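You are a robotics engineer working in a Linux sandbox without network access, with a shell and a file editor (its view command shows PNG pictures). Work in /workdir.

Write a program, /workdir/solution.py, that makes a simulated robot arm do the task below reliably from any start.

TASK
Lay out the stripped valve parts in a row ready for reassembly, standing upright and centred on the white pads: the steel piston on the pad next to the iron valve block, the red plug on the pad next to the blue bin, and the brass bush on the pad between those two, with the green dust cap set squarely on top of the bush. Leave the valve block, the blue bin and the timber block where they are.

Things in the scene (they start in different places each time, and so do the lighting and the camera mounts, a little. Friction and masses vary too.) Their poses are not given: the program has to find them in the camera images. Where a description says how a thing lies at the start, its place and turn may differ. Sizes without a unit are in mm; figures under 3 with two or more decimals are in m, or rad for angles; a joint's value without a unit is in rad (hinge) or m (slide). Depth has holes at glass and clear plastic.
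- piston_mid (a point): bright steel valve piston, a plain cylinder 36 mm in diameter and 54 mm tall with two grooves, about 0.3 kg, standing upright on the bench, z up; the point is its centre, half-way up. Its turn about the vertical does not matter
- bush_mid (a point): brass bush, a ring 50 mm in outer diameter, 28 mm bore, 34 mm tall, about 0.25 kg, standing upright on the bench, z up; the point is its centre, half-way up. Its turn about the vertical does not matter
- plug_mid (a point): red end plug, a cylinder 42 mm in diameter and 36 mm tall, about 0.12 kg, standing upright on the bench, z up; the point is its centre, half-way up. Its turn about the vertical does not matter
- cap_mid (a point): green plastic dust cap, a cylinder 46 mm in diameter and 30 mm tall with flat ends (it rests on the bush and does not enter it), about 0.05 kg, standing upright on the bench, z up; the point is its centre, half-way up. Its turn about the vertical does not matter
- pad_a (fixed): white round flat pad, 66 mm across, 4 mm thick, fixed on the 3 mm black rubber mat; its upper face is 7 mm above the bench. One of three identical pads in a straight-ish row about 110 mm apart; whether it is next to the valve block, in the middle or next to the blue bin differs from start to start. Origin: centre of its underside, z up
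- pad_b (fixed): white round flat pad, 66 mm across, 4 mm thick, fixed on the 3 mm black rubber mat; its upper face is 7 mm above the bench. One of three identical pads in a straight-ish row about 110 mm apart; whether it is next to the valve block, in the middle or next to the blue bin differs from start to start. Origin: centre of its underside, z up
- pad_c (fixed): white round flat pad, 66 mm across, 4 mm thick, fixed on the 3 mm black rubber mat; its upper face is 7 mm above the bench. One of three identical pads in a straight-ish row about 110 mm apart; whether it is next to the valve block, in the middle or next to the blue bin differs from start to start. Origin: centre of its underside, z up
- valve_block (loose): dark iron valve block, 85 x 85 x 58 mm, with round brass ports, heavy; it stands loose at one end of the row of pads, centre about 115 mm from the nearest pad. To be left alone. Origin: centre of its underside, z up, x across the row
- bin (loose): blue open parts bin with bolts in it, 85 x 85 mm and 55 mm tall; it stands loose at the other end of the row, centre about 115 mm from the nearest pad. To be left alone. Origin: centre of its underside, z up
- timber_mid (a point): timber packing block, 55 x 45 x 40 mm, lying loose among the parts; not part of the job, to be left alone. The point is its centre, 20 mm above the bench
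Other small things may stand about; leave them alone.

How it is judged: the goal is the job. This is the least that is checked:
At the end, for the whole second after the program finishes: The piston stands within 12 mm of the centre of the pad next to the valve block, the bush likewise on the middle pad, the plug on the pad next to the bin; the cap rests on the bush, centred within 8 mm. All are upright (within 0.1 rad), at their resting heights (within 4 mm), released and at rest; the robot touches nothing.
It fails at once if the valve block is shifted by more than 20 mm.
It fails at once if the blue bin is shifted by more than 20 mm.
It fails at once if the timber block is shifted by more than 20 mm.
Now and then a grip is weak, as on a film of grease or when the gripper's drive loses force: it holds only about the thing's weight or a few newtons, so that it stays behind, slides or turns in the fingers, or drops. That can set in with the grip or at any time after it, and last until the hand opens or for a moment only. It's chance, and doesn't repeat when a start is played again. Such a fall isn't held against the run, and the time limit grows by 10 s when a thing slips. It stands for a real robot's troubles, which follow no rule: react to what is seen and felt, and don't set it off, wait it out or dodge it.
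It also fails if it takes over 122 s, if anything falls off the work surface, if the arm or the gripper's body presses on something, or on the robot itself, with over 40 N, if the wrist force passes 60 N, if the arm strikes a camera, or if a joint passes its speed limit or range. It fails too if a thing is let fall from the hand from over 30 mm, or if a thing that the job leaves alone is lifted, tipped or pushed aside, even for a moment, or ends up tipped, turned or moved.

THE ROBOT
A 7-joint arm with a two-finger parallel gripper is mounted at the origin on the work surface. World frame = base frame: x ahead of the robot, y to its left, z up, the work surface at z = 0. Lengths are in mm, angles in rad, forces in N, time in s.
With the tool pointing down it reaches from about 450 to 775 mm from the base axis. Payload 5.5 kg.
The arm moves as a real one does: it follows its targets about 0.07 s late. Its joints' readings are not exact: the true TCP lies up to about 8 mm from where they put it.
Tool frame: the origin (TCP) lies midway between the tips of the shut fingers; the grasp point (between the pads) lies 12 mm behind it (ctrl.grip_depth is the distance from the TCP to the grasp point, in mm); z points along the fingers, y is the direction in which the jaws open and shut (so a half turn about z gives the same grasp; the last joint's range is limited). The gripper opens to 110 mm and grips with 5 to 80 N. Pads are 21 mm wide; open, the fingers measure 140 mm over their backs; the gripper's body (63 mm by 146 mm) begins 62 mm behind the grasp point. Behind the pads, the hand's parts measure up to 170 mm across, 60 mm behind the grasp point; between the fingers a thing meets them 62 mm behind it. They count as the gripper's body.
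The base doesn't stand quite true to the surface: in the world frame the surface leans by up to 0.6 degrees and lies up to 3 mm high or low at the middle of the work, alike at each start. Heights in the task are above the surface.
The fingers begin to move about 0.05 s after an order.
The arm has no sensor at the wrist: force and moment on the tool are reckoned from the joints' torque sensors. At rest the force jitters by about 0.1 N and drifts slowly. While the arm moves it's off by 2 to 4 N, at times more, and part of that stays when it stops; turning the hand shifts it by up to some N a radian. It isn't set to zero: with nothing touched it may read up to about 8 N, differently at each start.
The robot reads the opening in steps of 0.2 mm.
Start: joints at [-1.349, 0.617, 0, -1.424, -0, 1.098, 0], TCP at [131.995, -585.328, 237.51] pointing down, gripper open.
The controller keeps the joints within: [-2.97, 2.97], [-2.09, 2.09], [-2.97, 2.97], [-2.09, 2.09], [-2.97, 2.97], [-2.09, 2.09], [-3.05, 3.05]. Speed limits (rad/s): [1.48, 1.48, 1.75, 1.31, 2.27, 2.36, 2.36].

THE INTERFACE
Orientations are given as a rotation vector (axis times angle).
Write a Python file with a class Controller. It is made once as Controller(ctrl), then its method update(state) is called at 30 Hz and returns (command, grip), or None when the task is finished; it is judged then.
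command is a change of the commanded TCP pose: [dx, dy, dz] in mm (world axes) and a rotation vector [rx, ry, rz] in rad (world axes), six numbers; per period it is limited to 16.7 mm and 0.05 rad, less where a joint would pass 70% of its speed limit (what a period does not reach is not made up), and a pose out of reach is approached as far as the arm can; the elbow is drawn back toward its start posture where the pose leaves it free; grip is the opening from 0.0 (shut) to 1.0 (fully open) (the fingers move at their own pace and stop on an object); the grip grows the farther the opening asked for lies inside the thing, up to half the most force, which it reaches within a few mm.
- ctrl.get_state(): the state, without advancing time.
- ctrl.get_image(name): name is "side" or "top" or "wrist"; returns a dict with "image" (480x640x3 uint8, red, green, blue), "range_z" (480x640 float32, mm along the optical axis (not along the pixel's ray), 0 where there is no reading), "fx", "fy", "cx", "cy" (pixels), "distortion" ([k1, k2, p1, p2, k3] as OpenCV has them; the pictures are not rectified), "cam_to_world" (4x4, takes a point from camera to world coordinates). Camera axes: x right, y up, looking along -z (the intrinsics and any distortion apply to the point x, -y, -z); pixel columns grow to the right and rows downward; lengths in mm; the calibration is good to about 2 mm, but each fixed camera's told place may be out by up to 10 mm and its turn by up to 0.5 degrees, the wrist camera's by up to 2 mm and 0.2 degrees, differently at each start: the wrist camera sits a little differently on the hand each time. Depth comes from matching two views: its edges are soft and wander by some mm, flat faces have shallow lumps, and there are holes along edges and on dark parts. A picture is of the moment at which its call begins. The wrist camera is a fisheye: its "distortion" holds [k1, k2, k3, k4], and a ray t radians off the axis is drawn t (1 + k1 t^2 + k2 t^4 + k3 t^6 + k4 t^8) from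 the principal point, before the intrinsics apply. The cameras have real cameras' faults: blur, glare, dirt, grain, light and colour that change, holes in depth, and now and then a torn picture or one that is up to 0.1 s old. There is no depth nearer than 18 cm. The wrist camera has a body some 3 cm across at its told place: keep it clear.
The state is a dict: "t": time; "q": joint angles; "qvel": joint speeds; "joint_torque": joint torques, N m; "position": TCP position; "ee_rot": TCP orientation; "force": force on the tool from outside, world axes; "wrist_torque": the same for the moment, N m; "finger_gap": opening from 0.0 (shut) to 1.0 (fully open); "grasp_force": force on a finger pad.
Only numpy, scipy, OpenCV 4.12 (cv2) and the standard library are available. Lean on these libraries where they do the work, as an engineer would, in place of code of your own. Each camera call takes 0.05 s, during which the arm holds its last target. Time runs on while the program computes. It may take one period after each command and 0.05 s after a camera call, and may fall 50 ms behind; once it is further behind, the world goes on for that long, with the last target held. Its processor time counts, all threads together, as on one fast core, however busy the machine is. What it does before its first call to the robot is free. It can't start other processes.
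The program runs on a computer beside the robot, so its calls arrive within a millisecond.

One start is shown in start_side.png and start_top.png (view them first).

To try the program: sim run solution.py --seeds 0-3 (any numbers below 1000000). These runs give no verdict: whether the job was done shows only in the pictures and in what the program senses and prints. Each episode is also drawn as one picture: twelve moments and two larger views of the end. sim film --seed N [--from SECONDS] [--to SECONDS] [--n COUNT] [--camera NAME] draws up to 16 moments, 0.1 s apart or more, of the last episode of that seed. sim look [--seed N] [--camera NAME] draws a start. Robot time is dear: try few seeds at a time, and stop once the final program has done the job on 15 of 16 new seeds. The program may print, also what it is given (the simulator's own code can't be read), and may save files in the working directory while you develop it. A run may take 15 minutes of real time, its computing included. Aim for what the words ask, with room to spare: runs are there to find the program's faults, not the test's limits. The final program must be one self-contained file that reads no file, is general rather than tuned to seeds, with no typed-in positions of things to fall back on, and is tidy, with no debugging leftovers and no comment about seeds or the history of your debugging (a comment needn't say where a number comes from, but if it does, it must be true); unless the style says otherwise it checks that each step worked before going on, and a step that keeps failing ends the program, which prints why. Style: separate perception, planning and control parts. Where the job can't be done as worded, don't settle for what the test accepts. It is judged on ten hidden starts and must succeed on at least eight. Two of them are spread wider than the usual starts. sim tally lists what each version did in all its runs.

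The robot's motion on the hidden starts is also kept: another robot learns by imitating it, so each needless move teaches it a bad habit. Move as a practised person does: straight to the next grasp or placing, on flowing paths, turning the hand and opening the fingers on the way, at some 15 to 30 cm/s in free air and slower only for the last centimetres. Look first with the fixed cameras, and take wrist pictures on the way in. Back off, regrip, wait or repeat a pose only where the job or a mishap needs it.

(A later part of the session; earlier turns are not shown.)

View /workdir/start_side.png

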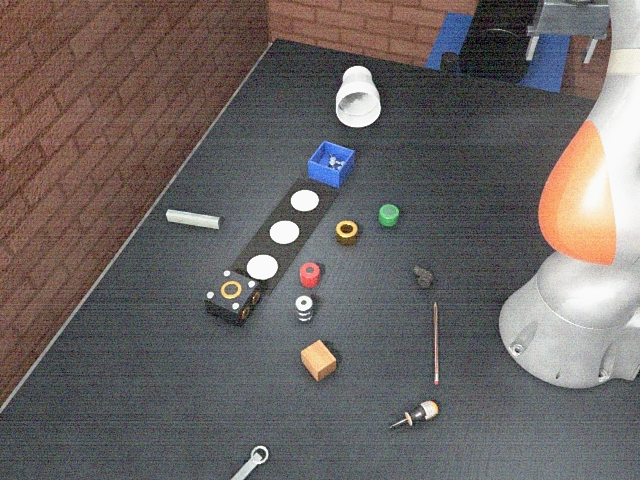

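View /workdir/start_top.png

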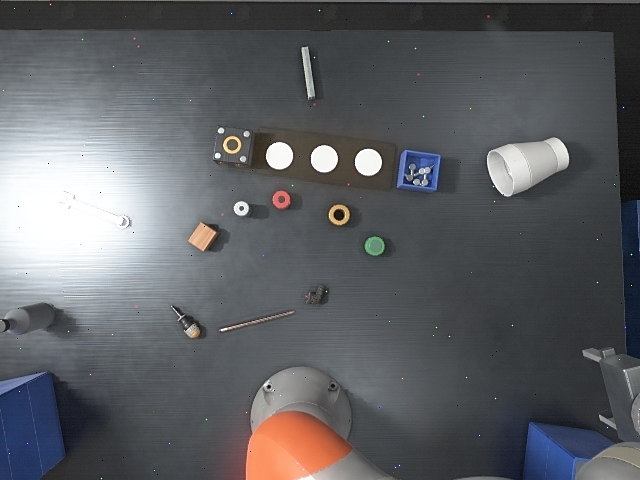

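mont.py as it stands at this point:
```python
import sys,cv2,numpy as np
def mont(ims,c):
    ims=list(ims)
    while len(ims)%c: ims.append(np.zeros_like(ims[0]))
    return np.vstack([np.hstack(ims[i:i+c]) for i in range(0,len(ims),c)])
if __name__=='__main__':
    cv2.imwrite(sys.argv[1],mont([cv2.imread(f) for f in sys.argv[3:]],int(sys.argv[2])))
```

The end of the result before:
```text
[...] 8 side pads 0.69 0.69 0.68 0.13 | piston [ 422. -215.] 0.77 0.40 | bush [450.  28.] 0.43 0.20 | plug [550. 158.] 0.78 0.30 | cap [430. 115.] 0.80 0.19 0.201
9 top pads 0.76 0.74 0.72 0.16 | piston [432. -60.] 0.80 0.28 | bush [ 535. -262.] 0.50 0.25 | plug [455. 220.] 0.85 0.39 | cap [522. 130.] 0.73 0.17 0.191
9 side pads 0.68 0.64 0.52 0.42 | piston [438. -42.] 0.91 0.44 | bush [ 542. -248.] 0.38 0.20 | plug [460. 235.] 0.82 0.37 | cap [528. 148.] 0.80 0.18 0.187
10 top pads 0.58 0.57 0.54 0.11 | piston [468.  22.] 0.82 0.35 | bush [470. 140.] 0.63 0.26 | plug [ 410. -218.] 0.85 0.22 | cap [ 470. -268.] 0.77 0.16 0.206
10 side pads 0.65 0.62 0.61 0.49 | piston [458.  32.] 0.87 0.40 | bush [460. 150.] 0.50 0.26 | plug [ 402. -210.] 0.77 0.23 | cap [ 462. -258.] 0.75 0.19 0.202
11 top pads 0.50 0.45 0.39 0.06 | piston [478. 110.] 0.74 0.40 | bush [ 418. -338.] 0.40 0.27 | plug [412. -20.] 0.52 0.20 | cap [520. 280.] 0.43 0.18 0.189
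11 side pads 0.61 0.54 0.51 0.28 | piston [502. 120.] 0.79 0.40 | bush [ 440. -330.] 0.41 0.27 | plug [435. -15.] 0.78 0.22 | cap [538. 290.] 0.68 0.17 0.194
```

```bash
cd /workdir; (sed '/^if __name__/,$d' p1.py; cat <<'E'
import pickle,os,time
def down(yaw): return Rotation.from_euler('z',yaw)*Rotation.from_euler('y',np.pi)
class Controller:
    def __init__(s,c):
        s.c=c;s.g=s.run();s.log=[];s.pics=[];s.grip=1.0;s.tag=''
    def update(s,st):
        s.st=st
        try: d=next(s.g)
        except StopIteration:
            pickle.dump((s.log,s.pics),open('data/e%d.pkl'%(time.time()*10%1e6),'wb'));return None
        s.log.append((st,s.p.copy(),s.grip,s.tag));return d,s.grip
    def pic(s,n='wrist'):
        st=s.c.get_state();sh=s.c.get_image(n);s.pics.append((n,s.tag,st,sh));return View(sh)
    def go(s,p,R,T,every=0,stop=None):
        p0,R0=s.p.copy(),s.R;rv=(R*R0.inv()).as_rotvec();n=int(T*30)
        for i in range(1,n+1):
            u=i/n;u=u*u*(3-2*u) if stop is None else u
            q=p0+(np.array(p)-p0)*u;Q=Rotation.from_rotvec(rv*u)*R0
            d=np.r_[q-s.p,(Q*s.R.inv()).as_rotvec()];s.p,s.R=q,Q
            if every and i%every==0 and u>.4:s.pic()
            yield d
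            if stop and stop():return
    def wait(s,n):
        for _ in range(n):yield np.zeros(6)
    def run(s):
        s.p=s.st['position'].copy();s.R=Rotation.from_rotvec(s.st['ee_rot'])
        G=Grid((560,0),(560,940),2.5)
        v=s.pic('top');s.pic('side');v.fit_bench(Grid((560,0),(500,800),8))
        pads=sorted([p[0] for p in peaks(G,pad_score(v,G),3,60)],key=lambda p:p[1])
        pos={p:G.peak(part_score(v,G,p))[0] for p in PARTS}
        row=pads[2]-pads[0];R=down(np.arctan2(row[1],row[0])-np.pi/2)
        for k,(p,pad,base) in enumerate(((PISTON,pads[0],7),(BUSH,pads[1],7),(PLUG,pads[2],7),(CAP,pads[1],41))):
            Rg=down(0) ;Rp=down(np.arctan2(row[1],row[0]))
            s.tag=p.name+' fly';s.grip=(2*p.radius+24)/110
            yield from s.go([*pos[p],120],Rg,3.2 if k==0 else 1.6,6)
            yield from s.wait(6);s.tag=p.name+' hover'
            w=s.pic();g=Grid(pos[p],(240,240),4);w.fit_bench(g);g=Grid(pos[p],(100,100),1);xy,sc=g.peak(part_score(w,g,p))
            z=w.bench(*xy);print(p.name,pos[p],xy,sc,z,w.plane);sh=xy-pos[p]
            s.tag=p.name+' down';zg=max(p.height/2-12,8)+2
            yield from s.go([*xy,z+zg],Rg,1.2,8);yield from s.wait(4);s.pic()
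            s.tag=p.name+' close'
            if k==0:
                for gp in np.arange(2*p.radius+2,2*p.radius-8,-1):
                    s.grip=gp/110;yield from s.wait(8)
            else:
                s.grip=(2*p.radius-8)/110;yield from s.wait(20)
            s.tag=p.name+' held';s.pic()
            yield from s.go([*xy,100],Rg,.8);s.tag=p.name+' carry'
            yield from s.go([*(pad+sh),100],Rg,1.3,6)
            s.tag=p.name+' lower'
            yield from s.go([*(pad+sh),z+zg+base+10],Rg,.9,8);yield from s.wait(4);s.pic();f0=s.st['force'][2]
            s.tag=p.name+' touch'
            yield from s.go([*(pad+sh),z+zg+base-8],Rg,1.2,stop=lambda:s.st['force'][2]-f0>6)
            yield from s.wait(8);s.tag=p.name+' open';s.grip=(2*p.radius+24)/110;yield from s.wait(14)
            s.tag=p.name+' up';yield from s.go([*(pad+sh),120],Rg,1,8)
E
) > exp1.py; sim run exp1.py --seeds 2-2; ls data pics | grep -v look
```

```text
seed 2: stopped at 45.38 s: the program stopped with an error, or used up its computing time (45.38 s)
  peaks (forces smoothed over 0.04 s; joint_speed as a share of its limit): {'wrist_N': 32.05, 'joint_speed': 0.69}
  printed:
    Traceback (most recent call last):
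      File "/workdir/exp1.py", line 117, in update
        try: d=next(s.g)
               ~~~~^^^^^
    StopIteration
    
    During handling of the above exception, another exception occurred:
    
    Traceback (most recent call last):
      File "/workdir/exp1.py", line 119, in update
        pickle.dump((s.log,s.pics),open('data/e%d.pkl'%(time.time()*10%1e6),'wb'));return None
        ~~~~~~~~~~~^^^^^^^^^^^^^^^^^^^^^^^^^^^^^^^^^^^^^^^^^^^^^^^^^^^^^^^^^^^^^^^
    OSError: [Errno 27] File too large
    piston [ 472.5 -165. ] [ 470.5 -171. ] 0.8461309671401978 -3.466671207635012 [ 1.05600571e-02 -4.65042450e-03 -9.23040067e+00]
    bush [477.5   2.5] [471.5  -5.5] 0.663166880607605 -3.3673120526689297 [ 1.40674704e-02 -8.83784106e-03 -1.00487325e+01]
    plug [407.5 130. ] [402.5 122. ] 0.9027990102767944 -4.207613742898366 [ 7.32675254e-03 -5.87198952e-03 -6.44024892e+00]
    cap [ 380. -195.] [ 373. -200.] 0.771033763885498 -3.747861038853468 [ 4.42242260e-03 -6.57771273e-03 -6.71296722e+00]
seed 2 drawn, picture: /workdir/pics/film_13_2.png
1 run
data:
e169024.pkl
g0.pkl
g1.pkl
g10.pkl
g11.pkl
g2.pkl
g3.pkl
g4.pkl
g5.pkl
g6.pkl
g7.pkl
g8.pkl
g9.pkl

pics:
film_13_2.png
```

```bash
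cd /workdir; ls -l data/e*; cat > t2.py <<'E'
import pickle,numpy as np
u=pickle._Unpickler(open('data/e169024.pkl','rb'))
try:u.load()
except Exception as e:print(repr(e))
ms=u.metastack+[u.stack]
print([(len(m),[type(x).__name__ for x in m[:3]]) for m in ms])
log=ms[0][0];pics=[x for x in ms[1] if isinstance(x,tuple) and len(x)==4]
print(len(log),len(pics),[p[1] for p in pics])
pickle.dump((log,pics),open('data/exp.pkl','wb'))
E
python3 t2.py
```

View /workdir/pics/film_13_2.png

```text
-rw-r--r-- 1 agent agent 67108864 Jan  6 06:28 data/e169024.pkl
EOFError()
[(2, ['list', 'list']), (30, ['tuple', 'tuple', 'tuple']), (4, ['str', 'str', 'dict']), (4, ['str', 'ndarray', 'str']), (5, ['int', 'tuple', 'Float32DType'])]
1231 30 ['', '', 'piston fly', 'piston fly', 'piston fly', 'piston fly', 'piston fly', 'piston fly', 'piston fly', 'piston fly', 'piston fly', 'piston fly', 'piston hover', 'piston down', 'piston down', 'piston down', 'piston down', 'piston held', 'piston carry', 'piston carry', 'piston carry', 'piston carry', 'piston lower', 'piston lower', 'piston lower', 'piston up', 'piston up', 'bush fly', 'bush fly', 'bush fly']
```

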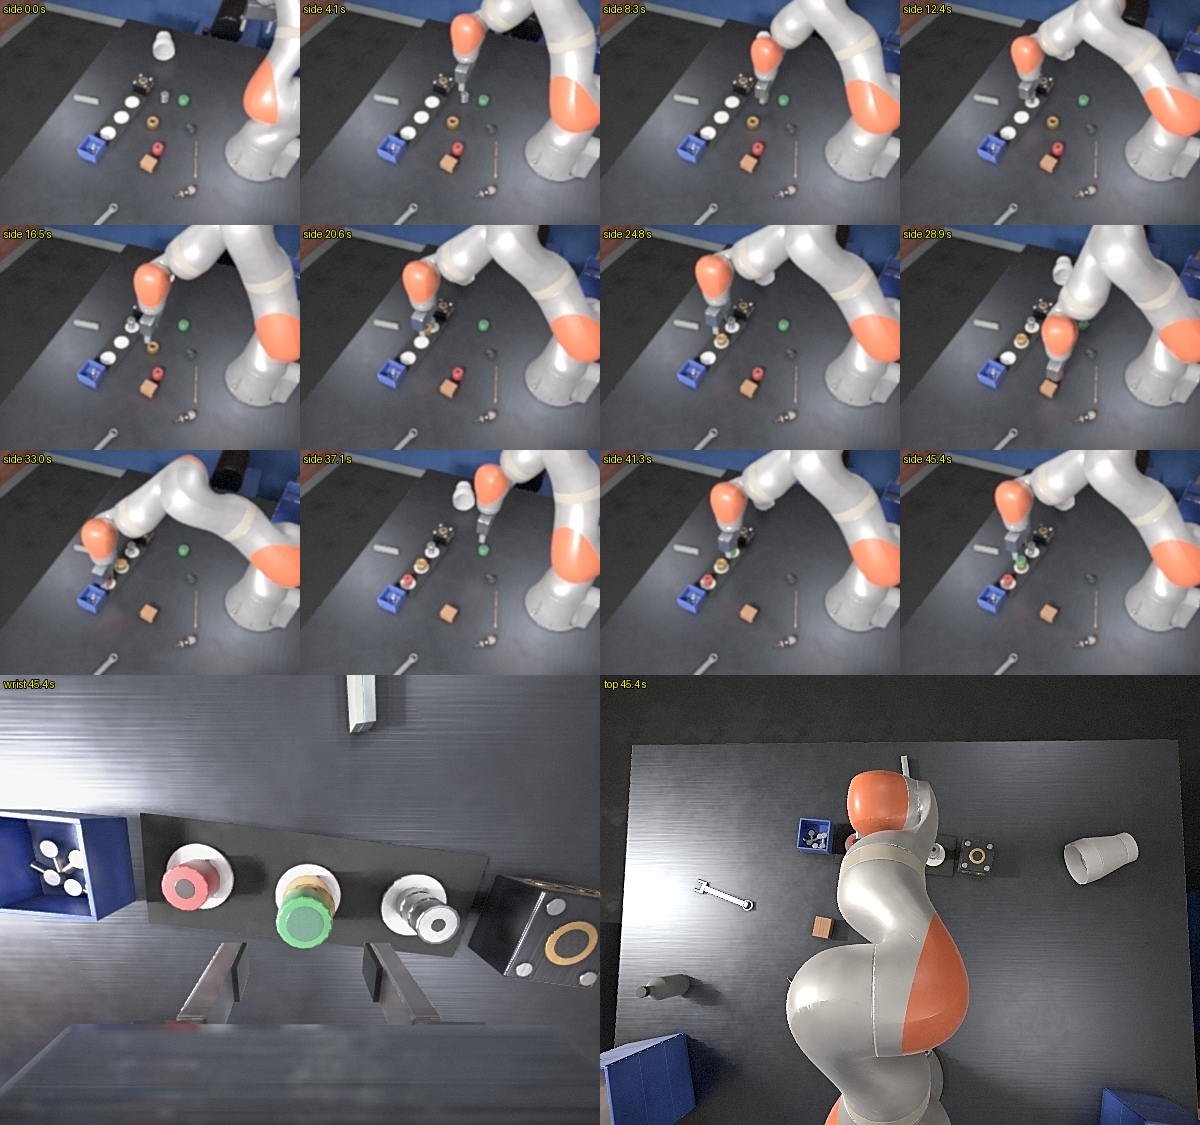

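```bash
cd /workdir; rm data/e169024.pkl; cat > t3.py <<'E'
import pickle,numpy as np,cv2
from mont import mont
from scipy.spatial.transform import Rotation as R
np.set_printoptions(suppress=True,precision=2,linewidth=170)
log,pics=pickle.load(open('data/exp.pkl','rb'))
for n,tag,st,sh in pics[2::3]:
    T=np.eye(4);T[:3,:3]=R.from_rotvec(st['ee_rot']).as_matrix();T[:3,3]=st['position']
    M=np.linalg.inv(T)@sh['cam_to_world'];print(tag,M[:3,3],R.from_matrix(M[:3,:3]).as_rotvec()*57.3)
last=None
for i,(st,p,g,tag) in enumerate(log):
    show=(tag in('piston close',) and i%8==0) or tag in('bush close','bush touch','piston touch','bush open') or (tag.startswith('bush') and i%3==0) or (tag in('cap down','cap touch') and i%4==0)
    if show: print('%.3f'%st['t'],tag,p,st['position']-p,'F',st['force'],'g %.1f %.1f %.1f'%(g*110,st['finger_gap']*110,st['grasp_force']),'q4 %.3f'%st['q'][3])
cv2.imwrite('m.png',mont([pics[i][3]['image'][...,::-1] for i in (8,10,12,14,16,17,20,21,22,24,25,29)],3))
E
python3 t3.py
```

View /workdir/m.png

```text
piston fly [ -80.6     3.03 -137.79] [ 117.36 -117.39  -18.89]
piston fly [ -80.61    3.06 -137.81] [ 117.36 -117.39  -18.89]
piston fly [ -80.58    3.   -137.8 ] [ 117.37 -117.38  -18.89]
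piston fly [ -80.6     3.06 -137.77] [ 117.36 -117.39  -18.89]
piston down [ -80.57    3.06 -137.78] [ 117.36 -117.38  -18.9 ]
piston held [ -80.58    3.06 -137.78] [ 117.36 -117.39  -18.89]
piston carry [ -80.59    3.05 -137.8 ] [ 117.36 -117.39  -18.89]
piston lower [ -80.58    3.   -137.78] [ 117.36 -117.39  -18.9 ]
piston up [ -80.61    3.01 -137.84] [ 117.37 -117.39  -18.89]
bush fly [ -80.58    3.09 -137.78] [ 117.35 -117.39  -18.9 ]
5.650 piston close [ 470.5  -171.     13.53] [-0.05  0.04 -0.02] F [-1.36  1.85 -1.08] g 38.0 58.5 0.0 q4 -1.817
5.917 piston close [ 470.5  -171.     13.53] [-0.05 -0.04  0.  ] F [-1.48  1.79 -0.84] g 37.0 37.7 0.0 q4 -1.817
6.183 piston close [ 470.5  -171.     13.53] [-0.04  0.01  0.01] F [-1.41  1.78 -0.87] g 36.0 36.6 0.2 q4 -1.817
6.450 piston close [ 470.5  -171.     13.53] [-0.02 -0.06  0.02] F [-1.25  1.39 -0.34] g 35.0 35.7 4.1 q4 -1.817
6.717 piston close [ 470.5  -171.     13.53] [-0.   -0.07  0.04] F [-1.45  1.48  0.07] g 34.0 35.4 39.1 q4 -1.817
6.983 piston close [ 470.5  -171.     13.53] [-0.02 -0.05  0.03] F [-1.47  1.21  0.44] g 33.0 35.2 40.0 q4 -1.817
7.250 piston close [ 470.5  -171.     13.53] [ 0.01 -0.08  0.06] F [-1.76  1.11  0.78] g 32.0 35.2 40.0 q4 -1.817
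7.517 piston close [ 470.5  -171.     13.53] [ 0.02 -0.07  0.06] F [-1.8   1.15  1.13] g 31.0 35.2 40.0 q4 -1.817
7.783 piston close [ 470.5  -171.     13.53] [-0.03 -0.06  0.05] F [-1.93  1.09  1.47] g 30.0 35.2 40.0 q4 -1.817
8.050 piston close [ 470.5  -171.     13.53] [-0.04 -0.09  0.03] F [-1.82  1.01  1.7 ] g 29.0 35.2 40.0 q4 -1.817
11.733 piston touch [ 623.   -101.     30.03] [-0.16 -0.04  0.35] F [ 0.16  0.85 -4.35] g 29.0 35.2 40.0 q4 -1.379
11.817 piston touch [ 623.   -101.     29.53] [-0.12  0.01  0.91] F [ 0.36  0.86 -3.35] g 29.0 35.2 40.0 q4 -1.379
11.850 piston touch [ 623.   -101.     29.03] [-0.09 -0.    1.2 ] F [ 0.71  0.97 -3.45] g 29.0 35.2 40.0 q4 -1.379
11.883 piston touch [ 623.   -101.     28.53] [-0.09 -0.07  1.33] F [ 0.31  0.75 -3.66] g 29.0 35.2 40.0 q4 -1.379
11.917 piston touch [ 623.   -101.     28.03] [-0.08  0.02  1.35] F [ 0.33  0.36 -3.15] g 29.0 35.2 40.0 q4 -1.379
11.950 piston touch [ 623.   -101.     27.53] [-0.08 -0.02  1.37] F [ 0.27  0.97 -3.12] g 29.0 35.2 40.0 q4 -1.379
11.983 piston touch [ 623.   -101.     27.03] [-0.1  -0.02  1.34] F [-0.16  1.38 -2.8 ] g 29.0 35.2 40.0 q4 -1.379
12.017 piston touch [ 623.   -101.     26.53] [-0.09 -0.01  1.36] F [ 0.64  0.64 -3.48] g 29.0 35.2 40.0 q4 -1.379
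12.050 piston touch [ 623.   -101.     26.03] [-0.09 -0.01  1.34] F [ 0.99  0.62 -4.02] g 29.0 35.2 40.0 q4 -1.378
12.083 piston touch [ 623.   -101.     25.53] [-0.12  0.02  1.31] F [ 0.9   0.32 -4.85] g 29.0 35.2 40.0 q4 -1.378
12.117 piston touch [ 623.   -101.     25.03] [-0.11  0.01  1.35] F [-0.02  1.09 -5.28] g 29.0 35.2 40.0 q4 -1.378
12.150 piston touch [ 623.   -101.     24.53] [-0.11 -0.05  1.31] F [-0.08  1.96 -4.68] g 29.0 35.2 40.0 q4 -1.378
12.183 piston touch [ 623.   -101.     24.03] [-0.1  -0.06  1.33] F [ 0.26  1.99 -4.1 ] g 29.0 35.2 40.0 q4 -1.378
12.217 piston touch [ 623.   -101.     23.53] [-0.1  -0.04  1.34] F [ 0.29  0.9  -3.97] g 29.0 35.2 40.0 q4 -1.378
12.250 piston touch [ 623.   -101.     23.03] [-0.11 -0.    1.35] F [ 0.    1.39 -4.41] g 29.0 35.2 40.0 q4 -1.377
12.283 piston touch [ 623.   -101.     22.53] [-0.11 -0.01  1.34] F [ 0.16  0.97 -3.78] g 29.0 35.2 40.0 q4 -1.377
12.317 piston touch [ 623.   -101.     22.03] [-0.07  0.    1.35] F [ 0.37  0.53 -4.14] g 29.0 35.2 40.0 q4 -1.377
12.350 piston touch [ 623.   -101.     21.53] [-0.12 -0.01  1.34] F [ 0.9   0.71 -3.74] g 29.0 35.2 40.0 q4 -1.377
12.383 piston touch [ 623.   -101.     21.03] [-0.11 -0.02  1.34] F [-0.11  0.98 -3.17] g 29.0 35.2 40.0 q4 -1.377
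12.417 piston touch [ 623.   -101.     20.53] [-0.11  0.05  1.32] F [ 0.07  0.19 -3.89] g 29.0 35.2 40.0 q4 -1.377
12.450 piston touch [ 623.   -101.     20.03] [-0.1  -0.04  1.33] F [-0.07  1.14 -3.61] g 29.0 35.2 40.0 q4 -1.376
12.483 piston touch [ 623.   -101.     20.03] [-0.04 -0.    1.01] F [-4.74  1.74 22.78] g 29.0 35.2 40.0 q4 -1.376
12.517 piston touch [ 623.   -101.     20.03] [ 0.18 -0.03  0.96] F [-6.28  1.94 31.99] g 29.0 35.2 40.0 q4 -1.376
12.550 piston touch [ 623.   -101.     20.03] [ 0.35 -0.08  0.96] F [-6.61  1.88 31.69] g 29.0 35.2 40.0 q4 -1.375
12.583 piston touch [ 623.   -101.     20.03] [ 0.39 -0.08  0.92] F [-6.59  1.79 29.81] g 29.0 35.2 40.0 q4 -1.375
12.617 piston touch [ 623.   -101.     20.03] [ 0.46 -0.03  0.96] F [-6.6   1.78 29.  ] g 29.0 35.2 40.0 q4 -1.375
12.650 piston touch [ 623.   -101.     20.03] [ 0.41 -0.06  0.93] F [-6.73  1.71 28.71] g 29.0 35.2 40.0 q4 -1.375
12.683 piston touch [ 623.   -101.     20.03] [ 0.47 -0.07  0.98] F [-6.69  1.68 28.56] g 29.0 35.2 40.0 q4 -1.375
12.717 piston touch [ 623.   -101.     20.03] [ 0.46 -0.08  0.95] F [-6.67  1.69 28.63] g 29.0 35.2 40.0 q4 -1.375
14.350 bush fly [ 622.26 -100.48  120.  ] [ 0.81 -0.54 -0.32] F [-0.38  1.22 -1.89] g 74.0 60.0 0.0 q4 -1.380
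14.450 bush fly [618.59 -97.86 120.  ] [ 3.41 -2.43  0.04] F [ 0.32  0.54 -3.09] g 74.0 70.7 0.0 q4 -1.384
14.550 bush fly [612.22 -93.33 120.  ] [ 5.9  -4.33 -0.01] F [ 0.47  1.14 -2.19] g 74.0 73.6 0.0 q4 -1.400
14.650 bush fly [603.58 -87.18 120.  ] [ 8.06 -5.82 -0.03] F [ 1.71  0.01 -2.12] g 74.0 73.9 0.0 q4 -1.427
14.750 bush fly [593.09 -79.72 120.  ] [ 9.78 -7.04 -0.  ] F [ 0.67  1.47 -3.17] g 74.0 74.1 0.0 q4 -1.462
14.850 bush fly [581.18 -71.25 120.  ] [11.08 -7.95 -0.02] F [ 1.14  1.36 -2.42] g 74.0 74.1 0.0 q4 -1.504
14.950 bush fly [568.27 -62.07 120.  ] [12.06 -8.59  0.  ] F [ 0.79  0.96 -2.27] g 74.0 74.1 0.0 q4 -1.549
15.050 bush fly [554.79 -52.48 120.  ] [12.58 -8.98  0.01] F [ 0.73  2.48 -1.77] g 74.0 74.1 0.0 q4 -1.597
15.200 bush fly [541.18 -42.8  120.  ] [11.65 -8.3   0.04] F [ 3.13 -1.63 -2.76] g 74.0 74.1 0.0 q4 -1.649
15.300 bush fly [527.84 -33.31 120.  ] [12.5  -8.96 -0.03] F [ 0.32  1.89 -2.24] g 74.0 74.1 0.0 q4 -1.693
15.450 bush fly [515.22 -24.33 120.  ] [10.76 -7.61  0.06] F [ 2.24 -1.79 -0.57] g 74.0 74.1 0.0 q4 -1.741
15.550 bush fly [503.74 -16.16 120.  ] [10.78 -7.71  0.02] F [-0.47  1.57 -0.86] g 74.0 74.1 0.0 q4 -1.778
15.700 bush fly [493.81  -9.1  120.  ] [ 8.37 -5.94  0.03] F [ 2.69 -2.19 -1.62] g 74.0 74.1 0.0 q4 -1.818
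15.800 bush fly [485.88  -3.46 120.  ] [ 7.44 -5.32 -0.03] F [-0.65  2.37 -3.1 ] g 74.0 74.1 0.0 q4 -1.845
15.950 bush fly [480.36   0.46 120.  ] [ 4.55 -3.26  0.03] F [ 0.83  0.07 -1.04] g 74.0 74.1 0.0 q4 -1.871
16.050 bush fly [477.69   2.37 120.  ] [ 2.48 -1.79  0.02] F [-1.39  1.55 -1.5 ] g 74.0 74.1 0.0 q4 -1.885
16.200 bush fly [477.5   2.5 120. ] [ 0.03 -0.07  0.03] F [ 0.81  0.95 -2.25] g 74.0 74.1 0.0 q4 -1.893
16.300 bush fly [477.5   2.5 120. ] [-0.07  0.02 -0.  ] F [ 1.14  0.42 -2.47] g 74.0 74.1 0.0 q4 -1.894
16.450 bush down [477.45   2.43 118.99] [0.01 0.05 1.  ] F [ 1.12  0.58 -2.47] g 74.0 74.1 0.0 q4 -1.893
16.550 bush down [477.18   2.08 114.05] [0.3  0.27 4.62] F [ 1.2   0.78 -0.36] g 74.0 74.1 0.0 q4 -1.894
16.650 bush down [476.74   1.49 105.69] [0.49 0.5  7.86] F [ 0.56  0.66 -1.26] g 74.0 74.1 0.0 q4 -1.896
16.750 bush down [476.16   0.72  94.71] [ 0.59  0.71 10.28] F [-1.01 -0.23 -1.29] g 74.0 74.1 0.0 q4 -1.899
16.850 bush down [475.48  -0.19  81.9 ] [ 0.67  0.81 12.02] F [-0.06  1.14 -1.66] g 74.0 74.1 0.0 q4 -1.903
17.000 bush down [474.75  -1.17  68.04] [0.17 0.65 9.55] F [-1.23  1.53 -2.69] g 74.0 74.1 0.0 q4 -1.906
17.100 bush down [474.    -2.16  53.91] [ 0.84  0.94 13.27] F [-0.29  2.59 -1.12] g 74.0 74.1 0.0 q4 -1.907
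17.200 bush down [473.28  -3.12  40.31] [ 0.67  0.88 12.77] F [-0.83  1.61 -2.64] g 74.0 74.1 0.0 q4 -1.908
17.350 bush down [472.63  -3.99  28.02] [ 0.39  0.71 10.32] F [-0.92  2.01  1.62] g 74.0 74.1 0.0 q4 -1.908
17.450 bush down [472.09  -4.71  17.82] [0.54 0.64 9.62] F [ 0.38  2.72 -3.3 ] g 74.0 74.1 0.0 q4 -1.906
17.550 bush down [471.71  -5.23  10.52] [0.24 0.46 6.83] F [-1.61  1.02 -2.62] g 74.0 74.1 0.0 q4 -1.905
17.700 bush down [471.51  -5.48   6.89] [0.17 0.19 3.32] F [ 0.49  0.85 -1.75] g 74.0 74.1 0.0 q4 -1.903
17.800 bush down [471.5   -5.5    6.63] [-0.11  0.02  0.33] F [-1.93  1.31 -2.04] g 74.0 74.1 0.0 q4 -1.902
17.900 bush close [471.5   -5.5    6.63] [-0.08 -0.   -0.04] F [-1.43  1.4  -1.42] g 42.0 74.1 0.0 q4 -1.902
17.983 bush close [471.5   -5.5    6.63] [-0.04 -0.01 -0.02] F [-1.3   1.39 -1.44] g 42.0 74.1 0.0 q4 -1.902
18.017 bush close [471.5   -5.5    6.63] [-0.03 -0.02 -0.  ] F [-1.18  1.15 -1.36] g 42.0 72.5 0.0 q4 -1.902
18.050 bush close [471.5   -5.5    6.63] [-0.03 -0.    0.02] F [-1.12  1.25 -1.47] g 42.0 65.0 0.0 q4 -1.902
18.083 bush close [471.5   -5.5    6.63] [-0.05 -0.04  0.  ] F [-1.12  1.32 -1.26] g 42.0 54.6 0.0 q4 -1.902
18.117 bush close [471.5   -5.5    6.63] [-0.09  0.03 -0.03] F [-1.25  1.48 -1.2 ] g 42.0 49.9 40.1 q4 -1.902
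18.150 bush close [471.5   -5.5    6.63] [-0.02  0.04  0.03] F [-1.21  1.9  -1.21] g 42.0 49.9 40.0 q4 -1.902
18.183 bush close [471.5   -5.5    6.63] [-0.    0.02  0.03] F [-1.13  1.95 -1.15] g 42.0 49.9 40.0 q4 -1.902
18.217 bush close [471.5   -5.5    6.63] [-0.06 -0.03 -0.01] F [-1.09  1.96 -1.03] g 42.0 49.9 40.0 q4 -1.902
18.250 bush close [471.5   -5.5    6.63] [-0.02  0.03  0.02] F [-1.07  2.   -0.91] g 42.0 49.9 40.0 q4 -1.902
18.283 bush close [471.5   -5.5    6.63] [-0.04  0.02  0.02] F [-1.07  2.04 -0.89] g 42.0 49.9 40.0 q4 -1.902
18.317 bush close [471.5   -5.5    6.63] [-0.02  0.02  0.02] F [-0.99  2.04 -0.99] g 42.0 49.9 40.0 q4 -1.902
18.350 bush close [471.5   -5.5    6.63] [-0.02 -0.01  0.01] F [-1.03  1.98 -0.98] g 42.0 49.9 40.0 q4 -1.902
18.383 bush close [471.5   -5.5    6.63] [-0.04  0.01  0.  ] F [-1.02  2.   -0.85] g 42.0 49.9 40.0 q4 -1.902
18.417 bush close [471.5   -5.5    6.63] [-0.07  0.02 -0.03] F [-1.14  1.97 -0.95] g 42.0 49.9 40.0 q4 -1.902
18.450 bush close [471.5   -5.5    6.63] [-0.03  0.02 -0.01] F [-1.08  2.02 -0.87] g 42.0 49.9 40.0 q4 -1.902
18.483 bush close [471.5   -5.5    6.63] [-0.02  0.01  0.02] F [-1.11  2.03 -0.92] g 42.0 49.9 40.0 q4 -1.902
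18.517 bush close [471.5   -5.5    6.63] [-0.05 -0.03  0.  ] F [-1.16  2.08 -0.91] g 42.0 49.9 40.0 q4 -1.902
18.550 bush close [471.5   -5.5    6.63] [-0.05  0.    0.01] F [-1.17  2.1  -0.94] g 42.0 49.9 40.0 q4 -1.902
18.583 bush close [471.5   -5.5    6.63] [-0.05  0.02  0.01] F [-1.17  2.09 -0.86] g 42.0 49.9 40.0 q4 -1.902
18.700 bush held [471.5   -5.5    8.47] [-0.05 -0.   -1.81] F [-0.88  1.9  -2.5 ] g 42.0 49.9 40.0 q4 -1.902
18.800 bush held [471.5  -5.5  17.1] [-0.23 -0.01 -8.07] F [-0.32  2.58 -6.41] g 42.0 49.9 40.0 q4 -1.903
18.900 bush held [471.5   -5.5   30.84] [ -0.34  -0.01 -12.95] F [-1.26  2.15 -7.45] g 42.0 49.9 40.0 q4 -1.907
19.000 bush held [471.5   -5.5   47.49] [ -0.22  -0.01 -15.66] F [-0.55  1.69 -7.12] g 42.0 49.9 40.0 q4 -1.911
19.100 bush held [471.5   -5.5   64.88] [ -0.09   0.01 -16.31] F [-2.11  2.44 -5.36] g 42.0 49.9 40.0 q4 -1.915
19.200 bush held [471.5   -5.5   80.81] [ -0.09   0.01 -14.94] F [-0.69  1.11 -4.75] g 42.0 49.9 40.0 q4 -1.917
19.300 bush held [471.5   -5.5   93.08] [  0.01  -0.01 -11.5 ] F [-0.24  2.45 -4.58] g 42.0 49.9 40.0 q4 -1.917
19.400 bush held [471.5   -5.5   99.53] [ 0.04 -0.01 -6.03] F [-1.24 -0.07 -4.29] g 42.0 49.9 40.0 q4 -1.916
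19.500 bush carry [472.68  -5.4  100.  ] [-1.09 -0.13 -0.54] F [-0.42  1.83 -4.15] g 42.0 49.9 40.0 q4 -1.916
19.600 bush carry [478.49  -4.94 100.  ] [-5.47 -0.45  0.04] F [-3.19  1.27 -4.44] g 42.0 49.9 40.0 q4 -1.911
19.700 bush carry [488.39  -4.14 100.  ] [-9.39 -0.78 -0.04] F [-2.44  0.12 -4.43] g 42.0 49.9 40.0 q4 -1.893
19.800 bush carry [501.54  -3.08 100.  ] [-12.49  -1.03  -0.1 ] F [-3.    2.2  -5.36] g 42.0 49.9 40.0 q4 -1.862
19.900 bush carry [517.08  -1.82 100.  ] [-14.62  -1.21  -0.04] F [-1.5   2.75 -6.02] g 42.0 49.9 40.0 q4 -1.821
20.000 bush carry [534.18  -0.45 100.  ] [-16.1   -1.32  -0.05] F [-1.62  1.14 -5.99] g 42.0 49.9 40.0 q4 -1.773
20.150 bush carry [551.98   0.99 100.  ] [-15.42  -1.22  -0.17] F [-6.66  0.16 -5.99] g 42.0 49.9 40.0 q4 -1.714
20.250 bush carry [569.64   2.41 100.  ] [-16.67  -1.39  -0.04] F [-0.63  1.   -5.92] g 42.0 49.9 40.0 q4 -1.660
20.400 bush carry [586.31   3.76 100.  ] [-14.39  -1.17  -0.22] F [-5.31  0.62 -6.18] g 42.0 49.9 40.0 q4 -1.596
20.500 bush carry [601.15   4.96 100.  ] [-14.06  -1.18  -0.09] F [-0.78  1.65 -4.92] g 42.0 49.9 40.0 q4 -1.544
20.650 bush carry [613.31   5.94 100.  ] [-10.41  -0.86  -0.14] F [-4.04  2.25 -5.41] g 42.0 49.9 40.0 q4 -1.488
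20.750 bush carry [621.94   6.63 100.  ] [-8.21 -0.68 -0.09] F [-0.2   1.63 -5.17] g 42.0 49.9 40.0 q4 -1.449
20.900 bush carry [626.2    6.98 100.  ] [-3.55 -0.3  -0.16] F [-2.56  0.95 -4.92] g 42.0 49.9 40.0 q4 -1.416
21.000 bush lower [626.5    7.    98.81] [-0.5  -0.06  1.07] F [ 0.33  2.38 -4.79] g 42.0 49.9 40.0 q4 -1.403
21.100 bush lower [626.5    7.    93.11] [-0.   -0.    5.19] F [-0.06  2.97 -4.02] g 42.0 49.9 40.0 q4 -1.402
21.200 bush lower [626.5    7.    83.86] [ 0.01 -0.04  8.62] F [-2.1   0.56 -3.07] g 42.0 49.9 40.0 q4 -1.402
21.300 bush lower [626.5   7.   72.3] [-0.03  0.01 10.79] F [ 0.57  1.12 -5.56] g 42.0 49.9 40.0 q4 -1.403
21.400 bush lower [626.5   7.   59.7] [-0.07 -0.03 11.71] F [-1.03  1.47 -5.15] g 42.0 49.9 40.0 q4 -1.403
21.550 bush lower [626.5   7.   47.3] [-0.52  0.02  8.08] F [-1.84  1.42 -4.87] g 42.0 49.9 40.0 q4 -1.402
21.650 bush lower [626.5    7.    36.37] [ 0.06 -0.01 10.25] F [ 0.04  1.56 -4.48] g 42.0 49.9 40.0 q4 -1.400
21.750 bush lower [626.5    7.    28.16] [-0.2  -0.01  7.55] F [-1.13  1.58 -5.02] g 42.0 49.9 40.0 q4 -1.398
21.900 bush lower [626.5    7.    23.94] [-0.26 -0.01  3.17] F [ 0.24 -0.23 -3.62] g 42.0 49.9 40.0 q4 -1.396
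22.000 bush lower [626.5    7.    23.63] [-0.18  0.    0.29] F [ 0.34 -0.14 -6.23] g 42.0 49.9 40.0 q4 -1.395
22.100 bush touch [626.5    7.    23.13] [-0.17 -0.03  0.35] F [ 0.23 -0.06 -5.13] g 42.0 49.9 40.0 q4 -1.395
22.183 bush touch [626.5    7.    22.63] [-0.17  0.03  0.83] F [-0.21  0.58 -4.35] g 42.0 49.9 40.0 q4 -1.395
22.217 bush touch [626.5    7.    22.13] [-0.07 -0.01  1.24] F [ 0.84  0.6  -4.16] g 42.0 49.9 40.0 q4 -1.395
22.250 bush touch [626.5    7.    21.63] [-0.07 -0.04  1.32] F [ 0.04  0.57 -4.26] g 42.0 49.9 40.0 q4 -1.394
22.283 bush touch [626.5    7.    21.13] [-0.07 -0.01  1.37] F [ 0.55  0.98 -3.91] g 42.0 49.9 40.0 q4 -1.394
22.317 bush touch [626.5    7.    20.63] [-0.12 -0.03  1.32] F [-0.43  0.42 -4.93] g 42.0 49.9 40.0 q4 -1.394
22.350 bush touch [626.5    7.    20.13] [-0.14  0.01  1.33] F [-0.17  0.7  -4.78] g 42.0 49.9 40.0 q4 -1.394
22.383 bush touch [626.5    7.    19.63] [-0.1  -0.06  1.33] F [ 0.77  0.35 -4.47] g 42.0 49.9 40.0 q4 -1.394
22.417 bush touch [626.5    7.    19.13] [-0.08 -0.05  1.33] F [-0.32 -0.6  -4.93] g 42.0 49.9 40.0 q4 -1.394
22.450 bush touch [626.5    7.    18.63] [-0.12 -0.03  1.3 ] F [-0.88 -0.91 -4.74] g 42.0 49.9 40.0 q4 -1.394
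22.483 bush touch [626.5    7.    18.13] [-0.15 -0.01  1.28] F [-1.24 -0.9  -4.81] g 42.0 49.9 40.0 q4 -1.393
22.517 bush touch [626.5    7.    17.63] [-0.13 -0.01  1.31] F [-1.1  -0.03 -5.76] g 42.0 49.9 40.0 q4 -1.393
22.550 bush touch [626.5    7.    17.13] [-0.13 -0.05  1.31] F [-0.29 -0.43 -5.35] g 42.0 49.9 40.0 q4 -1.393
22.583 bush touch [626.5    7.    16.63] [-0.14  0.04  1.3 ] F [-1.03 -1.21 -5.69] g 42.0 49.9 40.0 q4 -1.393
22.617 bush touch [626.5    7.    16.13] [-0.12 -0.02  1.32] F [-1.14 -0.25 -5.75] g 42.0 49.9 40.0 q4 -1.393
22.650 bush touch [626.5    7.    15.63] [-0.16 -0.01  1.28] F [-1.4   0.5  -4.92] g 42.0 49.9 40.0 q4 -1.393
22.683 bush touch [626.5    7.    15.13] [-0.13 -0.01  1.31] F [-0.72  0.72 -4.7 ] g 42.0 49.9 40.0 q4 -1.392
22.717 bush touch [626.5    7.    14.63] [-0.16 -0.04  1.3 ] F [-0.35  0.42 -3.78] g 42.0 49.9 40.0 q4 -1.392
22.750 bush touch [626.5    7.    14.13] [-0.12  0.01  1.31] F [-0.39 -0.08 -3.44] g 42.0 49.9 40.0 q4 -1.392
22.783 bush touch [626.5    7.    13.63] [-0.12 -0.05  1.32] F [-0.96  1.15 -4.02] g 42.0 49.9 40.0 q4 -1.392
22.817 bush touch [626.5    7.    13.13] [-0.13 -0.02  1.3 ] F [-0.6   1.69 -3.7 ] g 42.0 49.9 40.0 q4 -1.392
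22.850 bush touch [626.5    7.    13.13] [-0.08  0.04  0.96] F [-5.09  1.72 21.57] g 42.0 49.9 40.1 q4 -1.391
22.883 bush touch [626.5    7.    13.13] [0.14 0.01 0.88] F [-6.89  1.34 31.04] g 42.0 49.9 40.1 q4 -1.391
22.917 bush touch [626.5    7.    13.13] [ 0.32 -0.01  0.89] F [-6.84  1.64 31.75] g 42.0 49.9 40.1 q4 -1.390
22.950 bush touch [626.5    7.    13.13] [ 0.46 -0.02  0.93] F [-6.38  1.55 29.93] g 42.0 49.9 40.1 q4 -1.390
22.983 bush touch [626.5    7.    13.13] [ 0.45 -0.02  0.91] F [-6.56  1.64 29.04] g 42.0 49.9 40.1 q4 -1.390
23.017 bush touch [626.5    7.    13.13] [ 0.46 -0.02  0.9 ] F [-6.52  1.68 28.85] g 42.0 49.9 40.1 q4 -1.390
23.050 bush touch [626.5    7.    13.13] [ 0.45 -0.01  0.91] F [-6.63  1.65 28.75] g 42.0 49.9 40.1 q4 -1.390
23.083 bush touch [626.5    7.    13.13] [ 0.41 -0.01  0.89] F [-6.5   1.63 28.55] g 42.0 49.9 40.1 q4 -1.390
23.117 bush open [626.5    7.    13.13] [0.47 0.03 0.92] F [-6.57  1.58 28.53] g 74.0 49.9 40.1 q4 -1.390
23.150 bush open [626.5    7.    13.13] [0.43 0.04 0.9 ] F [-6.56  1.57 28.6 ] g 74.0 49.9 40.1 q4 -1.390
23.183 bush open [626.5    7.    13.13] [ 0.53 -0.04  0.9 ] F [ 2.34  1.49 -0.08] g 74.0 51.4 0.0 q4 -1.390
23.217 bush open [626.5    7.    13.13] [ 0.24 -0.01  0.42] F [-0.73  1.63 -1.29] g 74.0 58.9 0.0 q4 -1.391
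23.250 bush open [626.5    7.    13.13] [ 0.1  -0.02  0.23] F [-0.52  1.91 -1.07] g 74.0 66.6 0.0 q4 -1.391
23.283 bush open [626.5    7.    13.13] [-0.02 -0.    0.07] F [-0.74  1.96 -0.79] g 74.0 70.2 0.0 q4 -1.391
23.317 bush open [626.5    7.    13.13] [-0.01 -0.07  0.06] F [-0.79  1.88 -0.94] g 74.0 72.2 0.0 q4 -1.391
23.350 bush open [626.5    7.    13.13] [-0.04 -0.02  0.02] F [-0.79  2.03 -0.94] g 74.0 73.1 0.0 q4 -1.391
23.383 bush open [626.5    7.    13.13] [-0.03 -0.07  0.02] F [-0.8   2.05 -0.89] g 74.0 73.6 0.0 q4 -1.391
23.417 bush open [626.5    7.    13.13] [-0.06 -0.03 -0.01] F [-0.91  2.02 -0.86] g 74.0 73.7 0.0 q4 -1.391
23.450 bush open [626.5    7.    13.13] [-0.04  0.03 -0.  ] F [-0.88  1.94 -0.9 ] g 74.0 73.9 0.0 q4 -1.391
23.483 bush open [626.5    7.    13.13] [-0.04 -0.01  0.04] F [-0.9   1.92 -0.83] g 74.0 73.9 0.0 q4 -1.391
23.517 bush open [626.5    7.    13.13] [-0.04 -0.05  0.03] F [-0.89  1.94 -0.84] g 74.0 73.9 0.0 q4 -1.391
23.550 bush open [626.5    7.    13.13] [-0.05 -0.02  0.  ] F [-0.9   1.93 -0.88] g 74.0 74.1 0.0 q4 -1.391
23.650 bush up [626.5    7.    16.12] [-0.08 -0.04 -2.82] F [-0.68  1.86 -1.91] g 74.0 74.1 0.0 q4 -1.391
23.750 bush up [626.5    7.    24.25] [-0.19 -0.03 -7.66] F [-1.1   1.37 -3.52] g 74.0 74.1 0.0 q4 -1.392
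23.850 bush up [626.5    7.    36.22] [ -0.16  -0.08 -11.25] F [ 1.09  0.85 -2.64] g 74.0 74.1 0.0 q4 -1.395
23.950 bush up [626.5    7.    50.75] [ -0.12  -0.04 -13.64] F [ 0.9   2.09 -2.73] g 74.0 74.1 0.0 q4 -1.398
24.050 bush up [626.5    7.    66.57] [ -0.09  -0.05 -14.82] F [-0.25  0.93 -2.16] g 74.0 74.1 0.0 q4 -1.401
24.200 bush up [626.5    7.    82.38] [  0.03   0.01 -13.4 ] F [-0.05  0.84 -7.35] g 74.0 74.1 0.0 q4 -1.403
24.300 bush up [626.5    7.    96.92] [ -0.12  -0.04 -13.7 ] F [-1.17  0.51 -2.64] g 74.0 74.1 0.0 q4 -1.403
24.400 bush up [626.5    7.   108.89] [  0.07  -0.02 -11.13] F [-0.95  0.7  -3.49] g 74.0 74.1 0.0 q4 -1.402
24.550 bush up [626.5    7.   117.01] [-0.1   0.02 -7.44] F [ 0.72  0.86 -2.37] g 74.0 74.1 0.0 q4 -1.400
24.650 bush up [626.5   7.  120. ] [ 0.04  0.03 -2.79] F [-0.38  0.2  -1.02] g 74.0 74.1 0.0 q4 -1.398
37.067 cap down [ 379.98 -195.01  119.74] [-0.01 -0.01  0.28] F [ 0.37  1.61 -2.33] g 70.0 69.9 0.0 q4 -2.041
37.250 cap down [ 379.63 -195.26  114.03] [0.32 0.18 4.61] F [ 0.71  3.8  -1.13] g 70.0 69.9 0.0 q4 -2.041
37.383 cap down [ 378.91 -195.78  102.23] [0.58 0.36 8.73] F [-0.21  1.77 -1.37] g 70.0 69.9 0.0 q4 -2.044
37.517 cap down [ 377.92 -196.49   86.21] [ 0.77  0.44 11.58] F [-1.06  0.92 -0.71] g 70.0 69.9 0.0 q4 -2.048
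37.700 cap down [ 376.79 -197.29   67.86] [0.33 0.47 9.67] F [-0.59  1.39  0.48] g 70.0 69.9 0.0 q4 -2.051
37.833 cap down [ 375.63 -198.12   49.04] [ 0.91  0.5  13.26] F [ 0.33  0.79 -0.87] g 70.0 69.9 0.0 q4 -2.052
38.017 cap down [ 374.56 -198.88   31.62] [0.24 0.47 8.68] F [-0.25  1.89 -0.41] g 70.0 69.9 0.0 q4 -2.051
38.150 cap down [ 373.69 -199.51   17.48] [0.61 0.38 9.64] F [-1.89  1.59 -1.84] g 70.0 69.9 0.0 q4 -2.048
38.333 cap down [ 373.14 -199.9     8.49] [0.04 0.24 3.86] F [-0.51  2.44 -1.07] g 70.0 69.9 0.0 q4 -2.044
38.467 cap down [ 373.   -200.      6.25] [0.01 0.06 1.01] F [-0.38 -0.03 -2.65] g 70.0 69.9 0.0 q4 -2.042
42.917 cap touch [625.5   10.    55.75] [-0.05 -0.04  1.26] F [-1.62  0.46 -1.83] g 38.0 45.2 40.0 q4 -1.406
43.050 cap touch [625.5   10.    53.75] [-0.08  0.02  1.37] F [-0.89  0.59 -2.27] g 38.0 45.2 40.0 q4 -1.405
43.183 cap touch [625.5   10.    51.75] [-0.06 -0.    1.38] F [-0.64  0.8  -3.41] g 38.0 45.2 40.0 q4 -1.405
43.317 cap touch [625.5   10.    49.75] [-0.03 -0.04  1.39] F [-0.62  0.08 -3.34] g 38.0 45.2 40.0 q4 -1.405
43.450 cap touch [625.5   10.    47.75] [-0.07  0.03  1.39] F [ 0.21  2.61 -1.6 ] g 38.0 45.2 40.0 q4 -1.405
43.583 cap touch [625.5   10.    46.75] [0.17 0.   0.95] F [-6.3   1.94 31.8 ] g 38.0 45.2 40.1 q4 -1.404
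43.717 cap touch [625.5   10.    46.75] [ 0.45 -0.03  0.94] F [-5.98  1.76 28.43] g 38.0 45.2 40.1 q4 -1.403
```

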